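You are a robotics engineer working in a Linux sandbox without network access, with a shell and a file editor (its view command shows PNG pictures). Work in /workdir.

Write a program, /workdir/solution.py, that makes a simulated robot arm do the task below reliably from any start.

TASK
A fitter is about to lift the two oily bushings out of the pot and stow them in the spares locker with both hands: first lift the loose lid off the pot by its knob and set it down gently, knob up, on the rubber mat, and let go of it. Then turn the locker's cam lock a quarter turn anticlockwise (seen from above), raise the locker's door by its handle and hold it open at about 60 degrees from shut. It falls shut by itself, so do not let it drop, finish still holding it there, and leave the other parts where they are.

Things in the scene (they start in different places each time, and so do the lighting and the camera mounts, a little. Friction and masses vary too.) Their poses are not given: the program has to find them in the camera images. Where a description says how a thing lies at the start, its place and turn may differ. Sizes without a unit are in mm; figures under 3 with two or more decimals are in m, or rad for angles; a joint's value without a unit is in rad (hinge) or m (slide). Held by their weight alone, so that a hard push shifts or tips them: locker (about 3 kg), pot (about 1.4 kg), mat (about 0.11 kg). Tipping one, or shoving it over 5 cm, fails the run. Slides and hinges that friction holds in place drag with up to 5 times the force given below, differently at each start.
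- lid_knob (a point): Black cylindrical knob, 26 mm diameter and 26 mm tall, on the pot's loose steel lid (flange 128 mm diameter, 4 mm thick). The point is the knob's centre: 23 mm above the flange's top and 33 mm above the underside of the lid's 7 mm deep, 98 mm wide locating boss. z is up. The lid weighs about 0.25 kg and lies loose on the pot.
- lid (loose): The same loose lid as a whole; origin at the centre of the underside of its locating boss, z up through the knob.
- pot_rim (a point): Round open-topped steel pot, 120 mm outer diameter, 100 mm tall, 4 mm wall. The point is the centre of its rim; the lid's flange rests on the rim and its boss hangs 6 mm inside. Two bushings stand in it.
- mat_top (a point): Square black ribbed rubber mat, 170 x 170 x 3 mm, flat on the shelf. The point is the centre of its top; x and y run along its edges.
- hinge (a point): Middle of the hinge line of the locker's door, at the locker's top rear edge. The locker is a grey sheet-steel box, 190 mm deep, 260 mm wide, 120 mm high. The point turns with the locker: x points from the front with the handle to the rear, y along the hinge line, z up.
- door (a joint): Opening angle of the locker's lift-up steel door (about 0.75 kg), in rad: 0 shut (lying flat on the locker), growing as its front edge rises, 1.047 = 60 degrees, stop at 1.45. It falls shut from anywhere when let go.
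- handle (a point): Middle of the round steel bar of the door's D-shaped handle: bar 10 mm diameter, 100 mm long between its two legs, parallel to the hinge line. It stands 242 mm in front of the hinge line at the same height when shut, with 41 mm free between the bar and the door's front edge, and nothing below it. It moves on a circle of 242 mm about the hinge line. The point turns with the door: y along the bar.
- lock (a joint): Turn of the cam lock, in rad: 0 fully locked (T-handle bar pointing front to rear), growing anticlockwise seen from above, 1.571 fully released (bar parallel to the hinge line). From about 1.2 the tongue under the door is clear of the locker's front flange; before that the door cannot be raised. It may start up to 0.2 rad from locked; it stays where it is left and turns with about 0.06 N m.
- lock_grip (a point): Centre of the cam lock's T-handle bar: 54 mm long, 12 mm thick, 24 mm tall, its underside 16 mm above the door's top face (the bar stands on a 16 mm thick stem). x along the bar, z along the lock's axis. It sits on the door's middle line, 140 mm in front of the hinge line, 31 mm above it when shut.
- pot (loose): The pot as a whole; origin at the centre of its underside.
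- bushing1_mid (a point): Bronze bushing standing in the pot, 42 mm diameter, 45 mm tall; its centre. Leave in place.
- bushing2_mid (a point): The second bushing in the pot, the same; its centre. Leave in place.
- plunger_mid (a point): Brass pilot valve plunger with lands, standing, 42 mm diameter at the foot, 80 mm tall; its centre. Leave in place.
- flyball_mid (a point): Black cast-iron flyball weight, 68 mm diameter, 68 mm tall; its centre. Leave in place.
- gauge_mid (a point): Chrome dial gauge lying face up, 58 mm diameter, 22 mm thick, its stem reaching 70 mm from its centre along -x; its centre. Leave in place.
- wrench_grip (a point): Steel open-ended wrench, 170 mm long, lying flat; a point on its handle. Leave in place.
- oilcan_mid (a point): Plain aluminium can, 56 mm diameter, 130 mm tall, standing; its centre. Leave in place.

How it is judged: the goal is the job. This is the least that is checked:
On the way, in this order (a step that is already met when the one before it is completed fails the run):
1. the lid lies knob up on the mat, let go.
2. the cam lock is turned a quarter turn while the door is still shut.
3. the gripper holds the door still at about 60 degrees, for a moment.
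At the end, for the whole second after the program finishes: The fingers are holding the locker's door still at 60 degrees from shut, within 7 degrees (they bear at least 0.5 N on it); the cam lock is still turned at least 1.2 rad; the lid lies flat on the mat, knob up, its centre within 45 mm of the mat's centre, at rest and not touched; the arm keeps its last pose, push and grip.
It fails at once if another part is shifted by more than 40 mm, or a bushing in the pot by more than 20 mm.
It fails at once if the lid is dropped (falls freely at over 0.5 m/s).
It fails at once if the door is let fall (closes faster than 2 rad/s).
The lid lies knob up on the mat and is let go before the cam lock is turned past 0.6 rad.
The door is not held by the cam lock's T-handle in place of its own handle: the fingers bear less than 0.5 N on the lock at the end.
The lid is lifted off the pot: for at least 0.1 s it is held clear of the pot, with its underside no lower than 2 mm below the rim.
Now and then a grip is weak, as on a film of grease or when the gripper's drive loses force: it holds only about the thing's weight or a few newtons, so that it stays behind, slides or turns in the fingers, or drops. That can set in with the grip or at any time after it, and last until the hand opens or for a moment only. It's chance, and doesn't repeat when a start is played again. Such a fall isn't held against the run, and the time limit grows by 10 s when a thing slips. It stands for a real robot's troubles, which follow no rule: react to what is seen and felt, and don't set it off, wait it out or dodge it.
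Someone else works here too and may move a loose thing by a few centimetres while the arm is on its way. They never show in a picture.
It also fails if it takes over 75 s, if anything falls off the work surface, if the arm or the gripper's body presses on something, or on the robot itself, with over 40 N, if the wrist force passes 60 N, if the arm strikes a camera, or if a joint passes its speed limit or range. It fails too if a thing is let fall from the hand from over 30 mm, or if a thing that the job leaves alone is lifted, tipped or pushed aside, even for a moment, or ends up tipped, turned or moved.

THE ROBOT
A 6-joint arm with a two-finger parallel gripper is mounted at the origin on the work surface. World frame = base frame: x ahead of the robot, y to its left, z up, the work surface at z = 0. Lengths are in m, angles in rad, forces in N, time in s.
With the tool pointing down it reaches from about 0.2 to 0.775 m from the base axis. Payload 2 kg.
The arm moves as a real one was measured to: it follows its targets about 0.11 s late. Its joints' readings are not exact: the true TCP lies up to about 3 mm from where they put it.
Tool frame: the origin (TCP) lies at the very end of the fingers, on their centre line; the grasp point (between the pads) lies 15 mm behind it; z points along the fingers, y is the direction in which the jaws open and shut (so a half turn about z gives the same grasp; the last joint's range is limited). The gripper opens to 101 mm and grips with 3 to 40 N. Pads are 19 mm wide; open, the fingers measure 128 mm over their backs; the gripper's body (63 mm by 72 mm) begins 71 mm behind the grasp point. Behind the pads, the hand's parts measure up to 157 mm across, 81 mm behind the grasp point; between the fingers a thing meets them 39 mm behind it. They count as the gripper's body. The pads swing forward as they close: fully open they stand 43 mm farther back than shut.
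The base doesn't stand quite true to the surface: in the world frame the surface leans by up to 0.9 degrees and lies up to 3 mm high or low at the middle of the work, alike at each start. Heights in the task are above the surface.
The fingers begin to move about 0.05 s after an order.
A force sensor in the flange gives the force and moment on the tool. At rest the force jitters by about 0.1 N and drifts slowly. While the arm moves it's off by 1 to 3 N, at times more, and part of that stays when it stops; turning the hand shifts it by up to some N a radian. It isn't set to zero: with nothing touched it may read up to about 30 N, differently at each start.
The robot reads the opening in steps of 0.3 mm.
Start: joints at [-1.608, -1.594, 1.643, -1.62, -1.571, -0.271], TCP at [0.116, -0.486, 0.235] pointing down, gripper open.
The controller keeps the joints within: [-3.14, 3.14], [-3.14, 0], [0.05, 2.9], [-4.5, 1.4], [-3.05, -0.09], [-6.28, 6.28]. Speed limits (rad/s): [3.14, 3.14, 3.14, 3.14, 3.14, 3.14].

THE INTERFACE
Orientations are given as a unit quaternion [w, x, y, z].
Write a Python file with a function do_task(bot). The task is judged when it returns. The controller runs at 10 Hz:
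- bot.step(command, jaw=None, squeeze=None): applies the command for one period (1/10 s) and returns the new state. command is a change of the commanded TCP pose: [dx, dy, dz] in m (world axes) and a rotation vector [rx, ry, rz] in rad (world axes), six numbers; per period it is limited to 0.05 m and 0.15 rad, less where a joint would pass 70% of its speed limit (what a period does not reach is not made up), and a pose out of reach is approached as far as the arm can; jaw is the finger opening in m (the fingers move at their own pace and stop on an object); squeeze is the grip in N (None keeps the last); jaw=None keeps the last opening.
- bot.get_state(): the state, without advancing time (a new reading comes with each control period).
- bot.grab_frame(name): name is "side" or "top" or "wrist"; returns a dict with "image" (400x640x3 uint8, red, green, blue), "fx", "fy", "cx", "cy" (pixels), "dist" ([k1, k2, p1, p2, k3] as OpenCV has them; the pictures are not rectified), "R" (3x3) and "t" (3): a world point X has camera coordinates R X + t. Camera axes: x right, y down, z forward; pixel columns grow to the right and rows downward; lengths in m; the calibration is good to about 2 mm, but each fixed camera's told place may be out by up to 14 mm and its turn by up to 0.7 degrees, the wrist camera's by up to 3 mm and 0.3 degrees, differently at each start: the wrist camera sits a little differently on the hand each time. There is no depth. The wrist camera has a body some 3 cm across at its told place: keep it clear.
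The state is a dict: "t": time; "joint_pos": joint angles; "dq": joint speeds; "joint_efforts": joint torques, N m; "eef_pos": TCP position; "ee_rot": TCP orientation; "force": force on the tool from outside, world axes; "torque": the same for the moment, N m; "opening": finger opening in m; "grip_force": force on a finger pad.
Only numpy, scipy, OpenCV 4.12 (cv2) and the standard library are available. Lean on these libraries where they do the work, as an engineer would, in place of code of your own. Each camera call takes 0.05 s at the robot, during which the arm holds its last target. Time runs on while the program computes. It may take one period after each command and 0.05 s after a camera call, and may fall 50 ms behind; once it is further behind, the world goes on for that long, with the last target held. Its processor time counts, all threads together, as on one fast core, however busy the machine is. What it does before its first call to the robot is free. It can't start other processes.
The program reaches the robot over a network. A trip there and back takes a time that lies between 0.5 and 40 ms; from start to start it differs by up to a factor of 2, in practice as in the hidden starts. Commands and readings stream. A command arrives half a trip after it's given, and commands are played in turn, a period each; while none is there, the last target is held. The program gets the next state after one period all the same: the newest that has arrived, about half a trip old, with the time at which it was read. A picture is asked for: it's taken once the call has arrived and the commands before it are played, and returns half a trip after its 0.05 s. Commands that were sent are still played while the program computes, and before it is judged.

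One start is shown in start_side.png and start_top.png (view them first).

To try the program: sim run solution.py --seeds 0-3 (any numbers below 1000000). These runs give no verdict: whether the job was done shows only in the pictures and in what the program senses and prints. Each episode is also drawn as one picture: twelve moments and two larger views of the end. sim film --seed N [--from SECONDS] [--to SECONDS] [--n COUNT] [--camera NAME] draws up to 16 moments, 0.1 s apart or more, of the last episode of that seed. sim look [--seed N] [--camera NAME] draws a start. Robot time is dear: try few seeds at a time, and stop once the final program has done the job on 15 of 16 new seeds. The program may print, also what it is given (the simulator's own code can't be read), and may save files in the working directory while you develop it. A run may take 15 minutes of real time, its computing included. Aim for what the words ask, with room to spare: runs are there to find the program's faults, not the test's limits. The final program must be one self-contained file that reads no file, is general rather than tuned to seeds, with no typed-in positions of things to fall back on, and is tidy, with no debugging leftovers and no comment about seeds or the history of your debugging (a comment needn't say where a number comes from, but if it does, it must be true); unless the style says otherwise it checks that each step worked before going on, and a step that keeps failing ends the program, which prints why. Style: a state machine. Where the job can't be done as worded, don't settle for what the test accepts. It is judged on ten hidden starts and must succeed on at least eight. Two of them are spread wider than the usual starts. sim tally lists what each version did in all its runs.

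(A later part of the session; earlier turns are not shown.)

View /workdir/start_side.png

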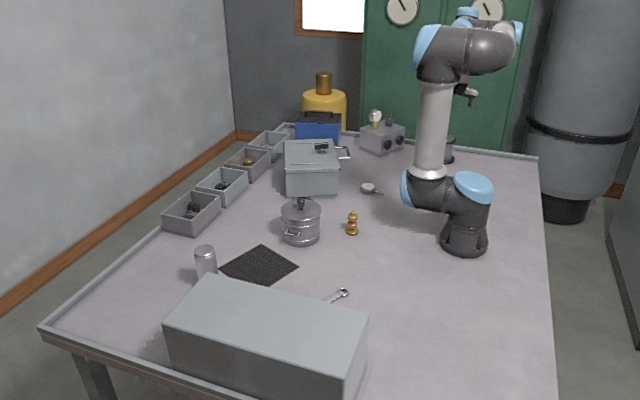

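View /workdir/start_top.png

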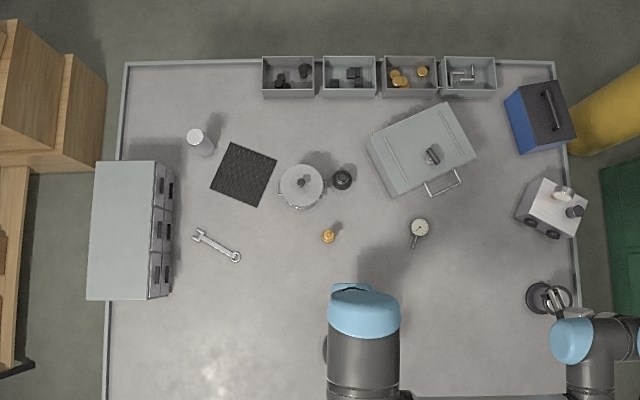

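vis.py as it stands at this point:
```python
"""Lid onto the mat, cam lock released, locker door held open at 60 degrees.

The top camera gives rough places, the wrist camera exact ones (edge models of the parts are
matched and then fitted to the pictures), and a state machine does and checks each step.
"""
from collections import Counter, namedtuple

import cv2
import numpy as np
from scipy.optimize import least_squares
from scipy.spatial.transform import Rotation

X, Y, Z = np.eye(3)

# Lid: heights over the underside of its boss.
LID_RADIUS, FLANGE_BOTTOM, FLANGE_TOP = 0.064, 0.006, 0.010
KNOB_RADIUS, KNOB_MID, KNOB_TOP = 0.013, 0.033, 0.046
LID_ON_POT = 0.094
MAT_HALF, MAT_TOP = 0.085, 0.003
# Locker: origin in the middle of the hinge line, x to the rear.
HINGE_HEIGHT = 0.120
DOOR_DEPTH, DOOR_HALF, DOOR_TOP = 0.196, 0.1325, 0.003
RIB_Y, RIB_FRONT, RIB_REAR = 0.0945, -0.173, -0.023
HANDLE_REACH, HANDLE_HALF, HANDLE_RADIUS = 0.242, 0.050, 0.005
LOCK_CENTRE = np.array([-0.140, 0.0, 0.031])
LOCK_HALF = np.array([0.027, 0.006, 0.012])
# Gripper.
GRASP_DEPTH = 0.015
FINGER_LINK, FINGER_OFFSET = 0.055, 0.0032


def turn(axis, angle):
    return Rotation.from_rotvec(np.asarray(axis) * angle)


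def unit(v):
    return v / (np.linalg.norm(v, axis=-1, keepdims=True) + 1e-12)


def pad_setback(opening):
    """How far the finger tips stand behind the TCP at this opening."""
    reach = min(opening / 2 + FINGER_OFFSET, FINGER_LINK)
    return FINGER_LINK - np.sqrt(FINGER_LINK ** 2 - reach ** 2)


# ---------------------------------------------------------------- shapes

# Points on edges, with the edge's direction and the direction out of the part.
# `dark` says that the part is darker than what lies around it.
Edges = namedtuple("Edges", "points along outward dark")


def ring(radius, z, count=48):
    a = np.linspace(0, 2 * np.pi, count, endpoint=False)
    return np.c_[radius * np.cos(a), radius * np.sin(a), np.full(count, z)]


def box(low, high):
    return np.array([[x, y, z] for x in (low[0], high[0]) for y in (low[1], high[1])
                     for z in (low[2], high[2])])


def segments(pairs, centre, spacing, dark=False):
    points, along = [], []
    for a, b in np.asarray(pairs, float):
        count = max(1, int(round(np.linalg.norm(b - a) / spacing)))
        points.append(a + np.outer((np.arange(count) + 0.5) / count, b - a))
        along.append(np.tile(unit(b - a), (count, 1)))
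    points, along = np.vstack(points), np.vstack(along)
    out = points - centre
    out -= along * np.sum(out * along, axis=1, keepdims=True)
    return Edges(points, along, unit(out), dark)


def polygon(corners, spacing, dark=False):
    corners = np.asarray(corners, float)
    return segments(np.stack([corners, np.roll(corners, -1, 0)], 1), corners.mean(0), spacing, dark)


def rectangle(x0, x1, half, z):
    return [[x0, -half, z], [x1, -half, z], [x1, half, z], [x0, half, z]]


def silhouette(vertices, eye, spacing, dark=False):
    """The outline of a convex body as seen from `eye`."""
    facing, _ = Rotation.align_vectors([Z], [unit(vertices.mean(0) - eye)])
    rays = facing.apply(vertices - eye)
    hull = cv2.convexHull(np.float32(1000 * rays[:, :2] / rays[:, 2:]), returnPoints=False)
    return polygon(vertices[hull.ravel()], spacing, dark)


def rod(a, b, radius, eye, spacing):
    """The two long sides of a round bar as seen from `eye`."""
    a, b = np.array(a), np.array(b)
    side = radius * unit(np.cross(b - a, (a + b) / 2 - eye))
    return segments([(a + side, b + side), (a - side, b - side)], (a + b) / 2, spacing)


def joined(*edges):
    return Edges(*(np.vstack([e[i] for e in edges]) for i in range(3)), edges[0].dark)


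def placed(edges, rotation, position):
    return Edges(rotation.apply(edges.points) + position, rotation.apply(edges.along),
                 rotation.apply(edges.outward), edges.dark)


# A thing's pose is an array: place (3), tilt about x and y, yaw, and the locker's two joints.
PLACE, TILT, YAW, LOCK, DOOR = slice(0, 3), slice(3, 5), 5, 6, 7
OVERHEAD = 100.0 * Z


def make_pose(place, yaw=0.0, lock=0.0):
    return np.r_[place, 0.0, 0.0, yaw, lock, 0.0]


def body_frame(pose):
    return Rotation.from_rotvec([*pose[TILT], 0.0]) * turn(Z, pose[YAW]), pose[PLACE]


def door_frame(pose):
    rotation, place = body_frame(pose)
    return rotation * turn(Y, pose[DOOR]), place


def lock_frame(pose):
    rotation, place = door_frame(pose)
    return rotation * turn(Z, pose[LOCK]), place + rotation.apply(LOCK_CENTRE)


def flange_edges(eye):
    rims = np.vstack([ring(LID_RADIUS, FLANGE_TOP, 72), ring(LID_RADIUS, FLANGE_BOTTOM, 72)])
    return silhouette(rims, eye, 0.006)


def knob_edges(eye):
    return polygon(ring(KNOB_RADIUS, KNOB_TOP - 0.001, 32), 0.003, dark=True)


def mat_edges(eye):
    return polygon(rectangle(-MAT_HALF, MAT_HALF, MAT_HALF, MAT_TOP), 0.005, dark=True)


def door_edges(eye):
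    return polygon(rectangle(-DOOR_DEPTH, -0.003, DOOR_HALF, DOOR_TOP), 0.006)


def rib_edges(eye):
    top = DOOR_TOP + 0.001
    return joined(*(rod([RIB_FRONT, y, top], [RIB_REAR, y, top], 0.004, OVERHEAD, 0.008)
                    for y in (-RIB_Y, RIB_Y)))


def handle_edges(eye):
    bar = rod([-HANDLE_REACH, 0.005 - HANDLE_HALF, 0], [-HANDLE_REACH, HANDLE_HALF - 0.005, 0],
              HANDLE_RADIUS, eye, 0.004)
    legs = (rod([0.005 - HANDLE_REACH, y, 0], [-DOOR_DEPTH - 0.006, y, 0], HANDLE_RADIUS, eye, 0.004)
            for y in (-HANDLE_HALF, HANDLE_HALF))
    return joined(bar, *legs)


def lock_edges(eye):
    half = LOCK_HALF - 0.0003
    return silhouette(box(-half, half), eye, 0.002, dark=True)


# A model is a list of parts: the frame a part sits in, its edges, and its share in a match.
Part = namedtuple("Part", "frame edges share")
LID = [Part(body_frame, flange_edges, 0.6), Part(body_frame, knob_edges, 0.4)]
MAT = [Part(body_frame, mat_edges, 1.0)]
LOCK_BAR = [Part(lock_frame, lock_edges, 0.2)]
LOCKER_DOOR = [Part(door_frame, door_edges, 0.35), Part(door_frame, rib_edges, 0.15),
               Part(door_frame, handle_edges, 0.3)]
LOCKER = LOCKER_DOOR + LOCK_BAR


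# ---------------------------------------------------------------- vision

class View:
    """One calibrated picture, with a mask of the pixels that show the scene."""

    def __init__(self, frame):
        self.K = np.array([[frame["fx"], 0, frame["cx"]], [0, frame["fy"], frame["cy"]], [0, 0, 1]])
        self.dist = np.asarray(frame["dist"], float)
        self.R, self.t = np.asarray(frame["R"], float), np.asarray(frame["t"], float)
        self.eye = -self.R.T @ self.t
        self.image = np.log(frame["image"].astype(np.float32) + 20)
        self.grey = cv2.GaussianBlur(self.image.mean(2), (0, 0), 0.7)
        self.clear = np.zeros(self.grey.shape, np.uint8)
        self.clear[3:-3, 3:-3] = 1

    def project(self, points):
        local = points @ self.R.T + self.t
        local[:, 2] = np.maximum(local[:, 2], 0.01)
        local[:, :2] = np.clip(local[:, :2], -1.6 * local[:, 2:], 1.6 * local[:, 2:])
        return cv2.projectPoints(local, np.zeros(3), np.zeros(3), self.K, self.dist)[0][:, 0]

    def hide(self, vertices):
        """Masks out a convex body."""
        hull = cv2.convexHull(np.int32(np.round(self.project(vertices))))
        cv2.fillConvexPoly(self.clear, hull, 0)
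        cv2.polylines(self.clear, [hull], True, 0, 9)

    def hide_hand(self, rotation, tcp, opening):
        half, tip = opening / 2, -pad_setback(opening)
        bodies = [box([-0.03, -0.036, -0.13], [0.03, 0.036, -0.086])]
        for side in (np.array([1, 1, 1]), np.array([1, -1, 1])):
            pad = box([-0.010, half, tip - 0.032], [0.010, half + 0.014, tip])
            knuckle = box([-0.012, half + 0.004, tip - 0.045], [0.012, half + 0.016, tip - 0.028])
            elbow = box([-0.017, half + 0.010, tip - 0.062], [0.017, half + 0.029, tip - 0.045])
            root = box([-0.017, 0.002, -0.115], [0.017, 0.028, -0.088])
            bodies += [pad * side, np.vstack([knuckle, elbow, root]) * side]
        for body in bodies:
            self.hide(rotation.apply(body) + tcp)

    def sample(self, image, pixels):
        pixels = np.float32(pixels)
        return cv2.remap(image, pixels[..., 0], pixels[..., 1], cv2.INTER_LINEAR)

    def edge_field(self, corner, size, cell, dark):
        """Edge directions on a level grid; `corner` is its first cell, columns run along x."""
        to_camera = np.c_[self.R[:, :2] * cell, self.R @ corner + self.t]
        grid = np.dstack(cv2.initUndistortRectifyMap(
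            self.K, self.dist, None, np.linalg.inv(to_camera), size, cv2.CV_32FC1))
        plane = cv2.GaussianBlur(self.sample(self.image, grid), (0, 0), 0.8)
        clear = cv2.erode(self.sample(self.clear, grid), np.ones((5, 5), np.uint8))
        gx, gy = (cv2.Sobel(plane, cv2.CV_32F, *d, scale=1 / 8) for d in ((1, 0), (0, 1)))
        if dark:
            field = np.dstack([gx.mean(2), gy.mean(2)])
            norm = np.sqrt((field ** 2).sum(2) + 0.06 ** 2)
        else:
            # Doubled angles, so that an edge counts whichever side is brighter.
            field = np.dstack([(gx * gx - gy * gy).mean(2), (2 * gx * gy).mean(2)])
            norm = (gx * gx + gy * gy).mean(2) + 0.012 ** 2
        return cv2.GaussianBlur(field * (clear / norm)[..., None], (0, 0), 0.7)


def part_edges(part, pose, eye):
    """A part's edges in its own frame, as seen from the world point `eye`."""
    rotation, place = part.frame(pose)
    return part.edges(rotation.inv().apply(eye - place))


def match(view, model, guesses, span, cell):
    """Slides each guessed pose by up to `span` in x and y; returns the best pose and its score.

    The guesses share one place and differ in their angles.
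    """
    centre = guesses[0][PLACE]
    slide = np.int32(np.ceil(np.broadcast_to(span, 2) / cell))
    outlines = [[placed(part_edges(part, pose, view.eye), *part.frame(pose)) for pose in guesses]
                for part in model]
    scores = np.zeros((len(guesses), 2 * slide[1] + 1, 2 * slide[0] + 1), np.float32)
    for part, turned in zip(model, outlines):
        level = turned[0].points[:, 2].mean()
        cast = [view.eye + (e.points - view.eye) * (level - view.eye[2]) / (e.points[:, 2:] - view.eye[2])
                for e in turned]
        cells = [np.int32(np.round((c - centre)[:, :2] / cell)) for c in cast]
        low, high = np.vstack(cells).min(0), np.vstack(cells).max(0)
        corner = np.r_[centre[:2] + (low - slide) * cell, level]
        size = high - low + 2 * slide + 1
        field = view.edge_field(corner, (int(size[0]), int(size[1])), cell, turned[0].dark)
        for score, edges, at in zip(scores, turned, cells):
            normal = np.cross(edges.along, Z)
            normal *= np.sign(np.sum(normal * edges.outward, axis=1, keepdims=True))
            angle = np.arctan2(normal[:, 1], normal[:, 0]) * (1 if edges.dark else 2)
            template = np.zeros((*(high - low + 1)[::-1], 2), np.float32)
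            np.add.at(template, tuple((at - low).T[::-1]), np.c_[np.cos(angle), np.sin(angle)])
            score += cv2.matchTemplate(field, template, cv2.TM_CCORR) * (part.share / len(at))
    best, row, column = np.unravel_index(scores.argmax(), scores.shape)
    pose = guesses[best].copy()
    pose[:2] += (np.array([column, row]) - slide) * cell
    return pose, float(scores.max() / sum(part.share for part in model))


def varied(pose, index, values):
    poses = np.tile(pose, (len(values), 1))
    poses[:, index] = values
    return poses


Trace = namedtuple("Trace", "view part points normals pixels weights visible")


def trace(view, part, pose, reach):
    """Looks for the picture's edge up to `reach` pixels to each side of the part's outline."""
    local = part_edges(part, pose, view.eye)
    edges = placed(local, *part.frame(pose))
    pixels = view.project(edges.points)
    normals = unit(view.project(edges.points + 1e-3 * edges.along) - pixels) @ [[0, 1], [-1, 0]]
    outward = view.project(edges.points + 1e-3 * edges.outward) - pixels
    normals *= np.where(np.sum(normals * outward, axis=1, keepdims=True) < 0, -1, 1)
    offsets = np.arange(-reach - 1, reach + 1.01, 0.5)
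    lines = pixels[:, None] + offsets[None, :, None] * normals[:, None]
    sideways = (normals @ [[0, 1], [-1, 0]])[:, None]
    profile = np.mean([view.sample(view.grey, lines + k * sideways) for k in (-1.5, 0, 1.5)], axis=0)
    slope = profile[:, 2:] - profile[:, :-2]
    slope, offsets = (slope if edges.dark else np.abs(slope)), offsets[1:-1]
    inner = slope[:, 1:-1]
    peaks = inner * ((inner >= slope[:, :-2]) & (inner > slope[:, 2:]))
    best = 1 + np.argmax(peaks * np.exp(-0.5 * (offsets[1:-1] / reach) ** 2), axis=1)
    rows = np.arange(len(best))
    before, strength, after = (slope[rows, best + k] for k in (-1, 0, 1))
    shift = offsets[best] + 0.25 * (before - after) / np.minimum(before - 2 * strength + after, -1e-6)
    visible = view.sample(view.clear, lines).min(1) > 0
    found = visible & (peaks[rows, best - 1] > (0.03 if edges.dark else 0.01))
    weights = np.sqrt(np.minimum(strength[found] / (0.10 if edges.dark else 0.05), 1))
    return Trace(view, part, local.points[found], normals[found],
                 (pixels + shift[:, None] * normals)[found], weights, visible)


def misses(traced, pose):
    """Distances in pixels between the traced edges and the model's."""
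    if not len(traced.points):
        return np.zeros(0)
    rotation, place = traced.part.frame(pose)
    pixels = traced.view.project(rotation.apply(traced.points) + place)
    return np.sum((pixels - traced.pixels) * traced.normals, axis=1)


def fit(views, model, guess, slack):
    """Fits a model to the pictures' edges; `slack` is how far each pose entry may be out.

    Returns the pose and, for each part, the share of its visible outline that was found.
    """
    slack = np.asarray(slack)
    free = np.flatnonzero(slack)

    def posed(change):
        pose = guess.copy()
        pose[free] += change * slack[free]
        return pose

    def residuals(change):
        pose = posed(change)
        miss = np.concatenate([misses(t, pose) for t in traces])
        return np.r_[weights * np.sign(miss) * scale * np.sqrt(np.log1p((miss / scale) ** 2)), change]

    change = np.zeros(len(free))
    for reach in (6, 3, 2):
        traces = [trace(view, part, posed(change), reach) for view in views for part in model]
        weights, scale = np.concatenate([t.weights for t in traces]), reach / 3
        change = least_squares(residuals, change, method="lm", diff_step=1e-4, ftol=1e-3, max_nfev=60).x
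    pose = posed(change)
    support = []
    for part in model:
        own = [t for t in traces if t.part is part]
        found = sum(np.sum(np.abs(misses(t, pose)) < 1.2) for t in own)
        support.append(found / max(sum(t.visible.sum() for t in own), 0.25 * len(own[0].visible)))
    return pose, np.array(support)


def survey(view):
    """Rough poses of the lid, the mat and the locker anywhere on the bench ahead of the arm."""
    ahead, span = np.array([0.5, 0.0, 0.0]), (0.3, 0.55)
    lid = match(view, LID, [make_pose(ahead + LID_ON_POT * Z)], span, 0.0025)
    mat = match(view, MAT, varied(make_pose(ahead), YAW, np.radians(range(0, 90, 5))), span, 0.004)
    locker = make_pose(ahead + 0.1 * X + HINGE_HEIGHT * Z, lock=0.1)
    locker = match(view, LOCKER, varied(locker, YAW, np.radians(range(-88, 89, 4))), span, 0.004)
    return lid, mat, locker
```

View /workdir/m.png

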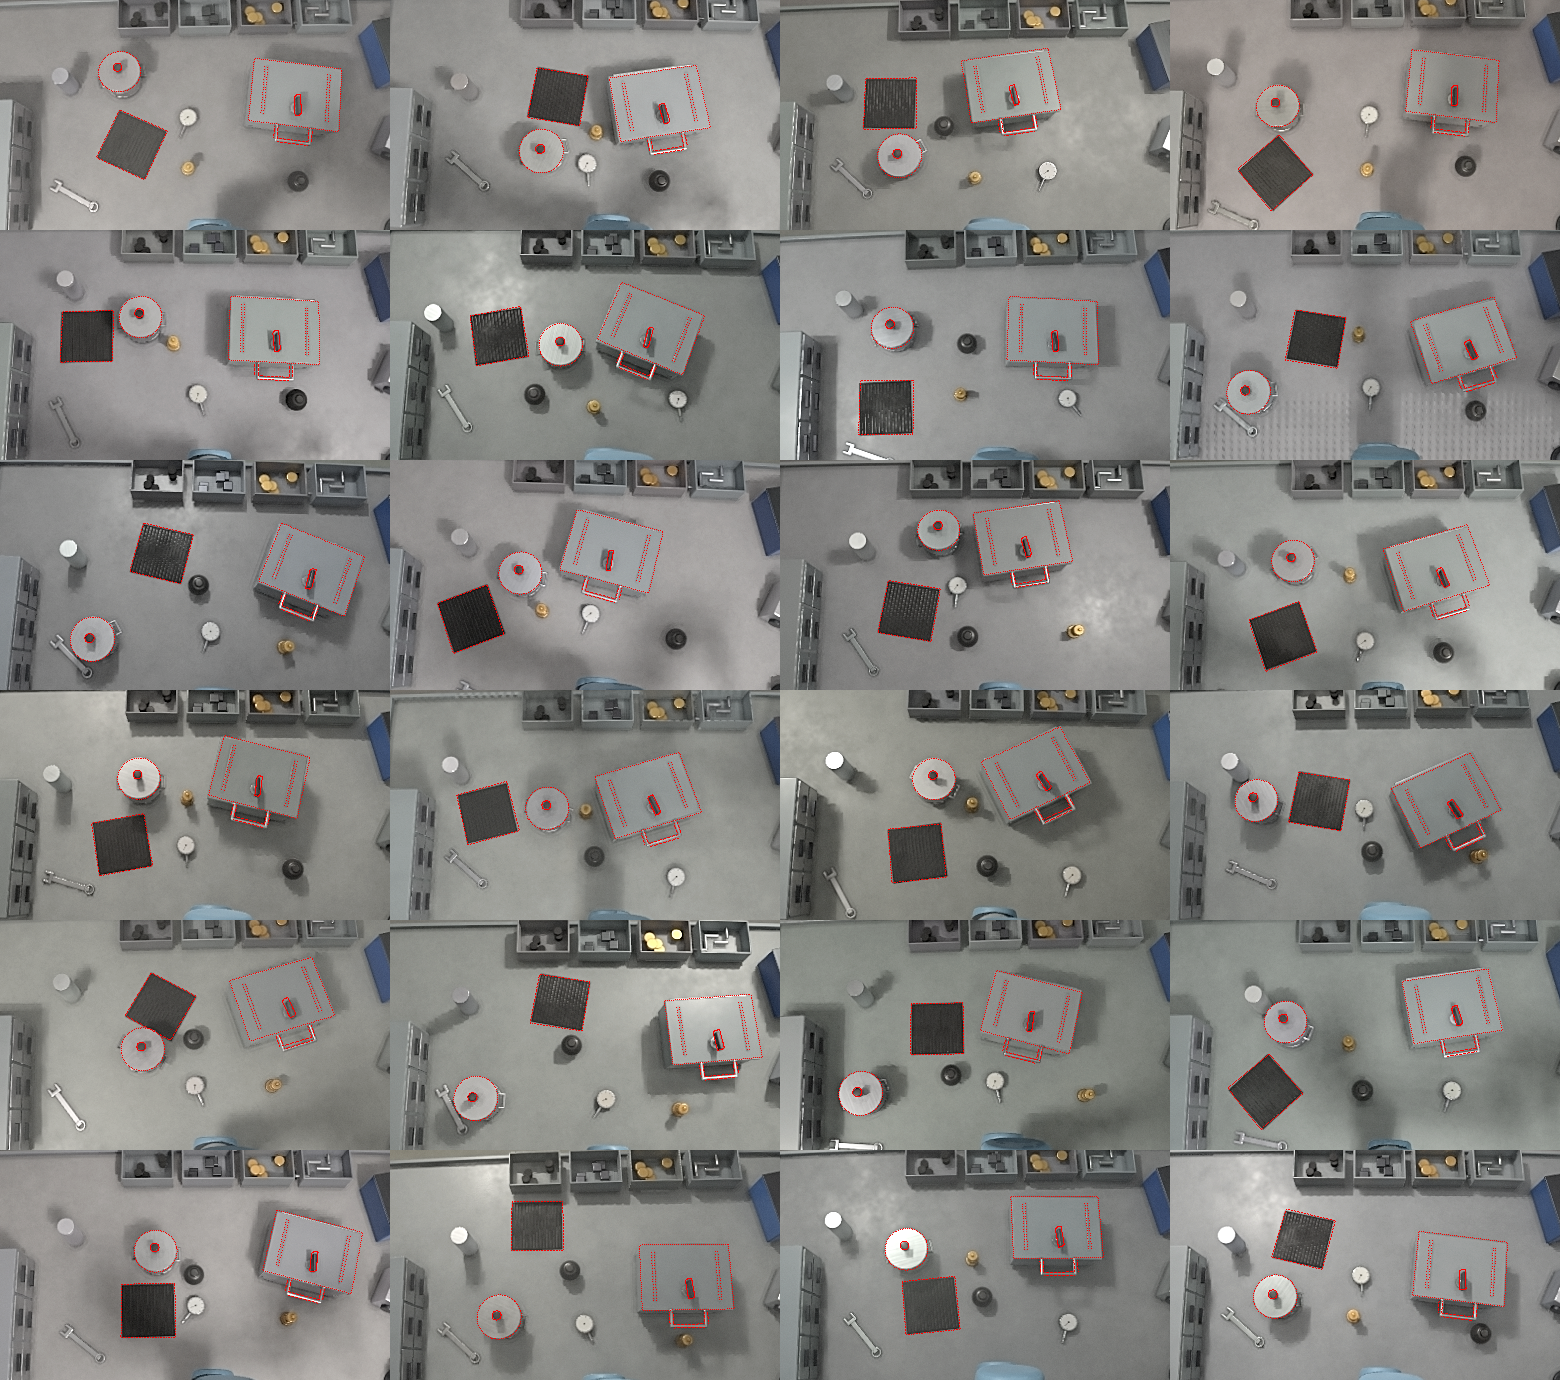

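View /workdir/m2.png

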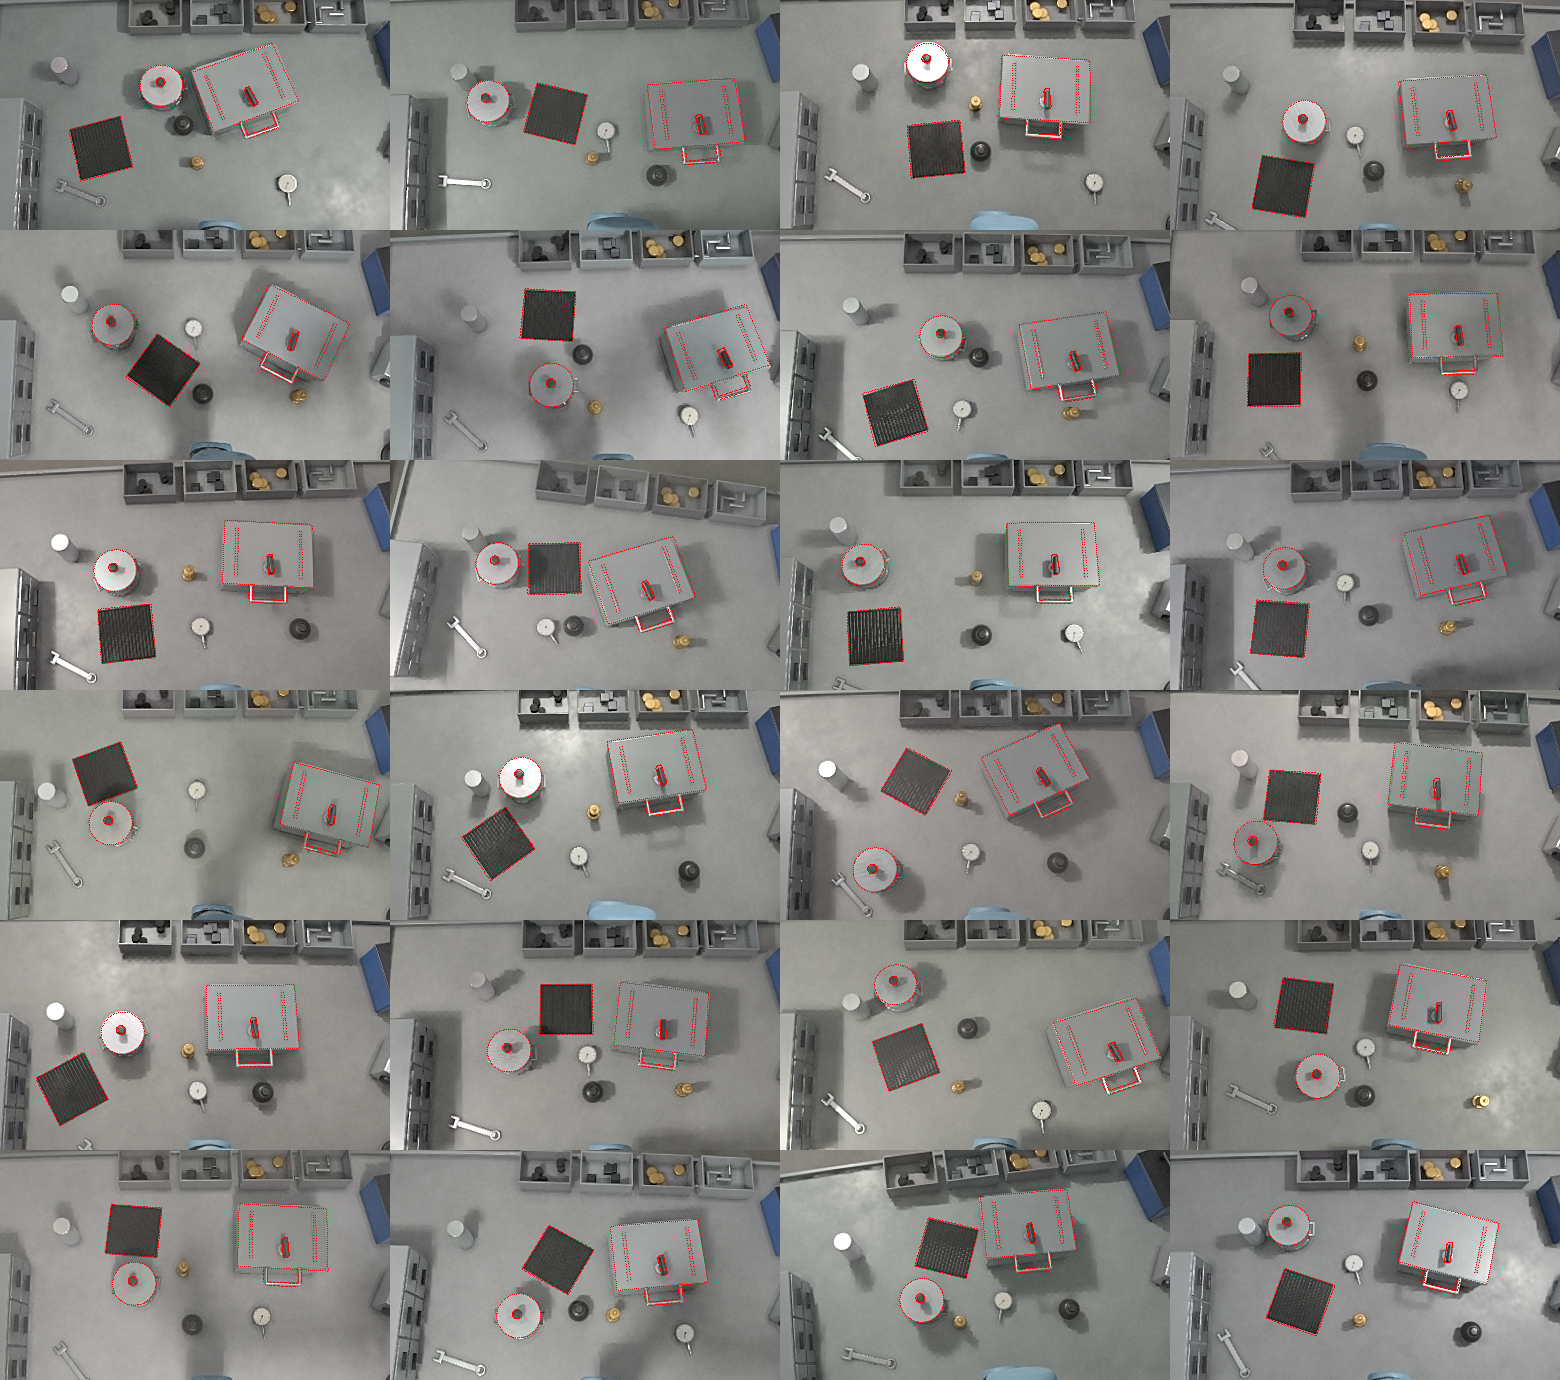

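```bash
cd /workdir; cat > t4.py <<'E'
import pickle,cv2,numpy as np,time,vis as V,dbg
from scipy.spatial.transform import Rotation as Ro
cv2.setNumThreads(1)
np.set_printoptions(precision=4,suppress=True,linewidth=200)
r=V.survey(V.View(pickle.load(open('data/p0.pkl','rb'))[0][1]));print(r)
o,l=pickle.load(open('data/p1.pkl','rb'))
vs=[]
for n,f,s in o:
    v=V.View(f);v.hide_hand(Ro.from_quat(s['ee_rot'],scalar_first=True),s['eef_pos'],s['opening']);vs.append(v)
ims=[]
for i,v in enumerate(vs):
    t=time.time()
    if i<4:
        M=V.LOCKER;g=r[2][0];p,sc=V.match(v,M,V.varied(g,5,g[5]+np.radians(range(-10,11,2))),.06,.002);sl=[.01,.01,.004,.008,.008,.03,.1,0]
    elif i<6:
        M=V.LID;p,sc=V.match(v,M,[r[0][0]],.07,.0015);sl=[.01,.01,.004,0,0,0,0,0]
    else:
        M=V.MAT;g=r[1][0];p,sc=V.match(v,M,V.varied(g,5,np.radians(range(0,90,4))),.07,.003);sl=[.01,.01,.004,0,0,.05,0,0]
    t1=time.time();p2,su=V.fit([v],M,p,sl);print(i,round(t1-t,2),round(time.time()-t1,2),p[[0,1,5]],round(sc,2),p2,su)
    ims.append(dbg.draw(V,v,[(M,p2)]))
print(V.fit(vs[:4],V.LOCKER,V.make_pose([.6365,-.128,.12],.22,.06),[.01,.01,.004,.008,.008,.03,.1,0]))
dbg.sheet(ims,2)
E
python3 t4.py
cat > t5.py <<'E'
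import pickle,cv2,numpy as np,vis as V
f=pickle.load(open('data/p0.pkl','rb'))[0][1]
rows=[]
for s in range(100,148):
    f['image']=cv2.imread(f'looks/{s}.png')[...,::-1]
    v=V.View(f);r=V.survey(v);row=[]
    for k,(h,c,z) in enumerate([(.03,0,.12),(.1,0,0),(.14,-.1,.12)]):
        v=V.View(f);p=r[k][0];v.hide(V.turn(V.Z,p[5]).apply(V.box([c-h,-h,z],[c+h,h,z+.01]))+[p[0],p[1],0])
        row+=[r[k][1],V.survey(v)[k][1]]
    rows.append(row)
rows=np.array(rows);print(rows.min(0),rows.max(0),(rows[:,::2]-rows[:,1::2]).min(0))
E
python3 t5.py
```

View /workdir/m.png

```text
((array([0.4325, 0.3575, 0.094 , 0.    , 0.    , 0.    , 0.    , 0.    ]), 0.7657244205474854), (array([0.684, 0.18 , 0.   , 0.   , 0.   , 0.   , 0.   , 0.   ]), 0.9170964360237122), (array([ 0.632 , -0.128 ,  0.12  ,  0.    ,  0.    ,  0.2094,  0.1   ,  0.    ]), 0.48252010345458984))
0 0.11 0.05 [ 0.628  -0.132   0.2094] 0.53 [ 0.6253 -0.1289  0.1201  0.0106 -0.0036  0.2262  0.1938  0.    ] [0.59   0.5205 0.6463 0.5889]
1 0.11 0.05 [ 0.626  -0.126   0.2443] 0.3 [ 0.6272 -0.1272  0.1208  0.0103 -0.0034  0.2268  0.0986  0.    ] [0.748  0.28   0.0488 0.7222]
2 0.1 0.07 [ 0.626  -0.134   0.2094] 0.51 [ 0.625  -0.1302  0.1235  0.0084 -0.0168  0.2233  0.0764  0.    ] [0.8785 0.5094 0.8293 0.4778]
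3 0.11 0.05 [ 0.618  -0.132   0.2094] 0.44 [ 0.619  -0.1303  0.1184  0.0037  0.0025  0.2193  0.0083  0.    ] [0.9615 0.6522 0.8209 0.5667]
4 0.01 0.02 [0.422 0.356 0.   ] 0.69 [0.4221 0.3567 0.093  0.     0.     0.     0.     0.    ] [0.8919 1.    ]
5 0.01 0.02 [0.422 0.356 0.   ] 0.66 [0.4216 0.3563 0.0952 0.     0.     0.     0.     0.    ] [0.9661 0.7812]
6 0.04 0.01 [0.675  0.183  0.0698] 0.85 [0.6757 0.1829 0.0011 0.     0.     0.0356 0.     0.    ] [1.]
(array([ 0.6325, -0.127 ,  0.1168, -0.0071,  0.0212,  0.2218,  0.0787,  0.    ]), array([0.4227, 0.6032, 0.4919, 0.4528]))
[0.51492131 0.28681394 0.85574943 0.27070883 0.37738174 0.26293638] [0.87939203 0.45393836 0.94095546 0.56832331 0.66888982 0.35731027] [0.17775548 0.30374426 0.08984578]
```

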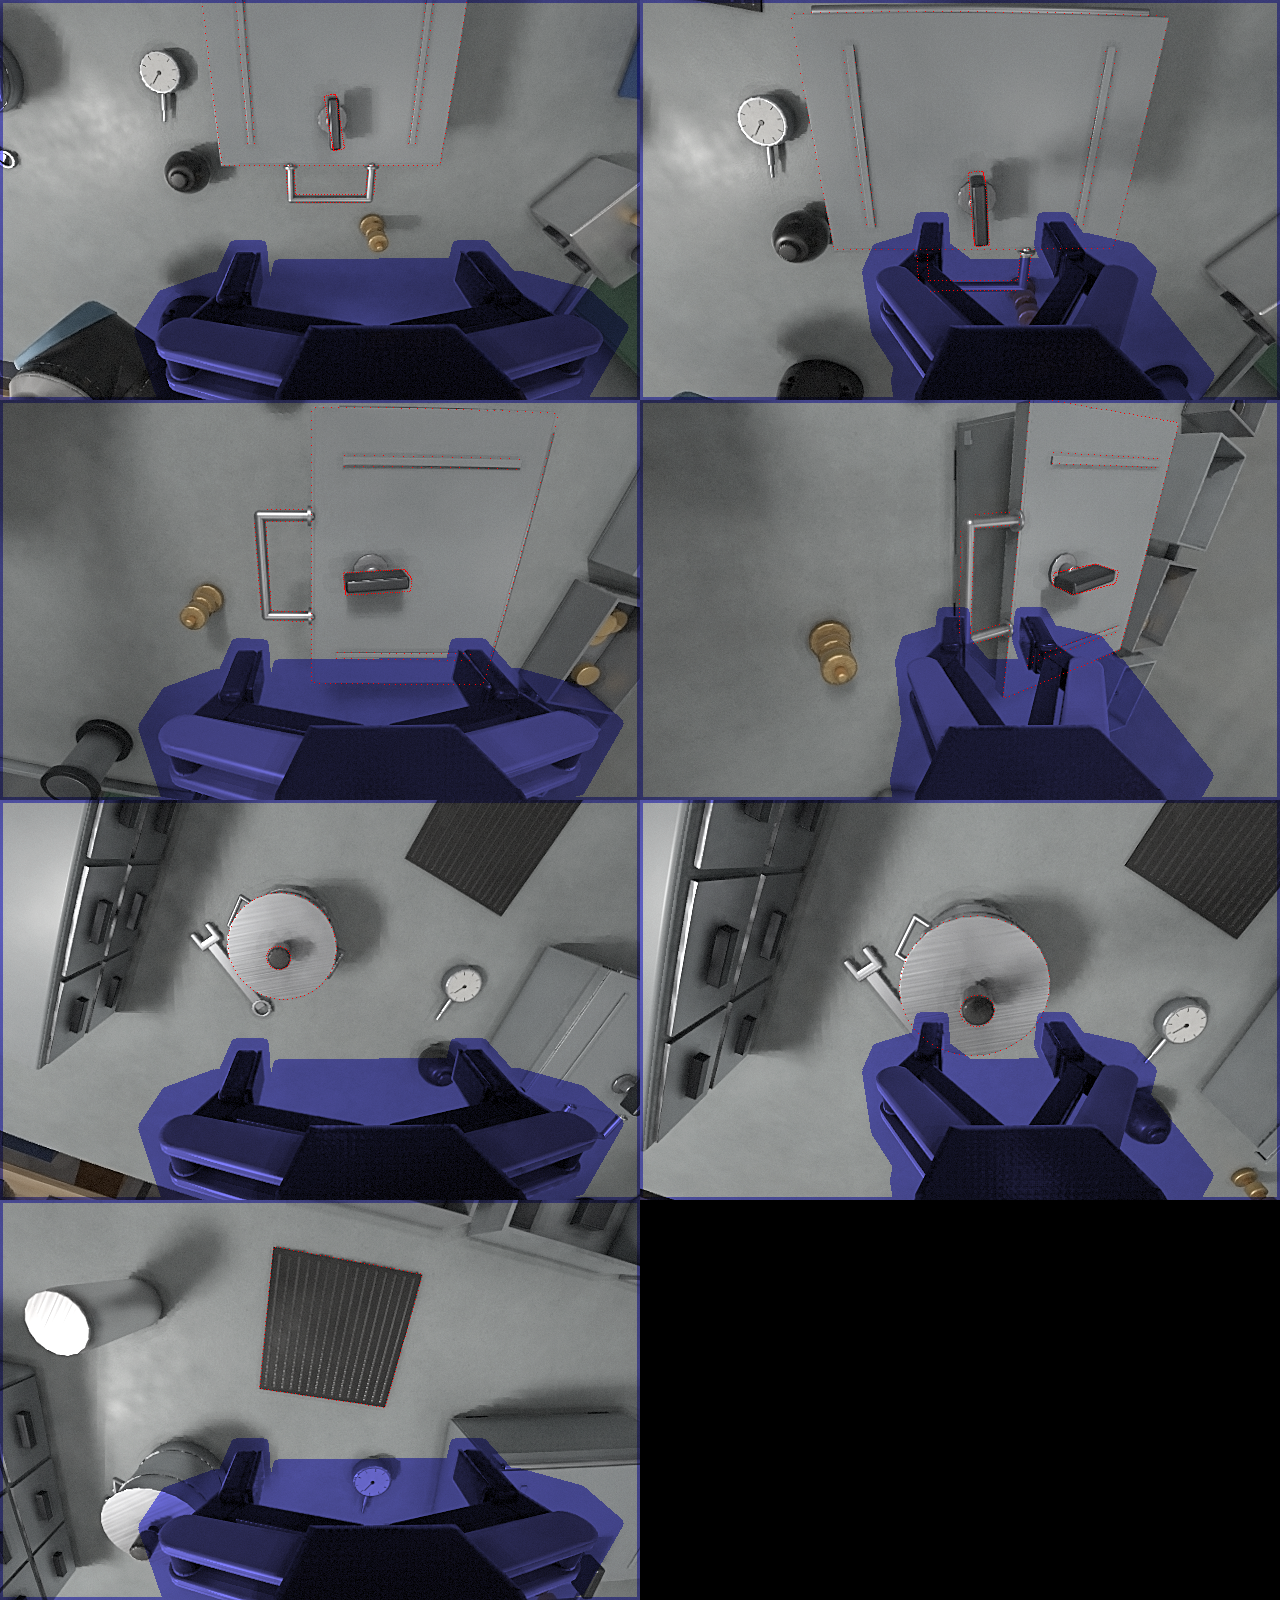

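```bash
cd /workdir; sed -i 's/\[0.03, 0.036, -0.086\]/[0.03, 0.036, -0.112]/; s/ftol=1e-3, max_nfev=60/ftol=1e-4, max_nfev=80/' vis.py; cat > t6.py <<'E'
import pickle,cv2,numpy as np,time,vis as V,dbg
from scipy.spatial.transform import Rotation as Ro
np.set_printoptions(precision=4,suppress=True,linewidth=200)
o,l=pickle.load(open('data/p1.pkl','rb'))
vs=[]
for n,f,s in o[:4]:
    v=V.View(f);v.hide_hand(Ro.from_quat(s['ee_rot'],scalar_first=True),s['eef_pos'],s['opening']);vs.append(v)
g=V.make_pose([.6255,-.129,.12],.225,.06);items=[]
for part in V.LOCKER:
    p=g
    for i in range(3): p,su=V.fit(vs,[part],p,[.01,.01,.01,0,0,0 if part is V.LOCKER[3] else .03,.1,0])
    R,c=part.frame(p);R0,c0=part.frame(g)
    ref={V.door_edges:[-.1,0,0],V.rib_edges:[-.1,0,0],V.handle_edges:[-.242,0,0],V.lock_edges:[0,0,0]}[part.edges]
    print(part.edges.__name__,p,su,R0.inv().apply(R.apply(ref)+c-R0.apply(ref)-c0));items.append(([part],p))
    for v in vs:
        t=V.trace(v,part,p,2);m=V.misses(t,p);print('   ',len(m),np.round([np.median(m),np.std(m)],2) if len(m) else '')
ims=[]
for v,(x,y) in zip(vs,[(330,130),(340,170),(370,150),(390,150)]):
    ims.append(dbg.draw(V,v,items,k=3)[3*y-330:3*y+330,3*x-390:3*x+390])
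dbg.sheet(ims,2)
E
python3 t6.py
```

View /workdir/m.png

```text
door_edges [ 0.6276 -0.1278  0.119   0.      0.      0.2233  0.06    0.    ] [0.6803] [ 0.0023  0.0009 -0.001 ]
    97 [-0.08  0.65]
    113 [0.19 0.77]
    114 [0.06 0.81]
    62 [1.4  0.83]
rib_edges [ 0.626  -0.1279  0.1192  0.      0.      0.2295  0.06    0.    ] [0.597] [ 0.0007  0.0005 -0.0008]
    72 [1.22 0.54]
    75 [0.66 0.94]
    67 [-0.1   1.11]
    45 [0.87 1.01]
handle_edges [ 0.6254 -0.1303  0.1202  0.      0.      0.2229  0.06    0.    ] [0.851] [-0.0004 -0.0007  0.0002]
    82 [0.32 0.49]
    13 [0.11 1.06]
    82 [0.28 0.64]
    70 [0.1  0.97]
lock_edges [ 0.6229 -0.1297  0.1186  0.      0.      0.225   0.0809  0.    ] [0.6167] [-0.0027  0.0001 -0.0014]
    86 [0.05 0.6 ]
    81 [0.46 0.55]
    76 [1.55 1.09]
    47 [0.45 1.03]
```

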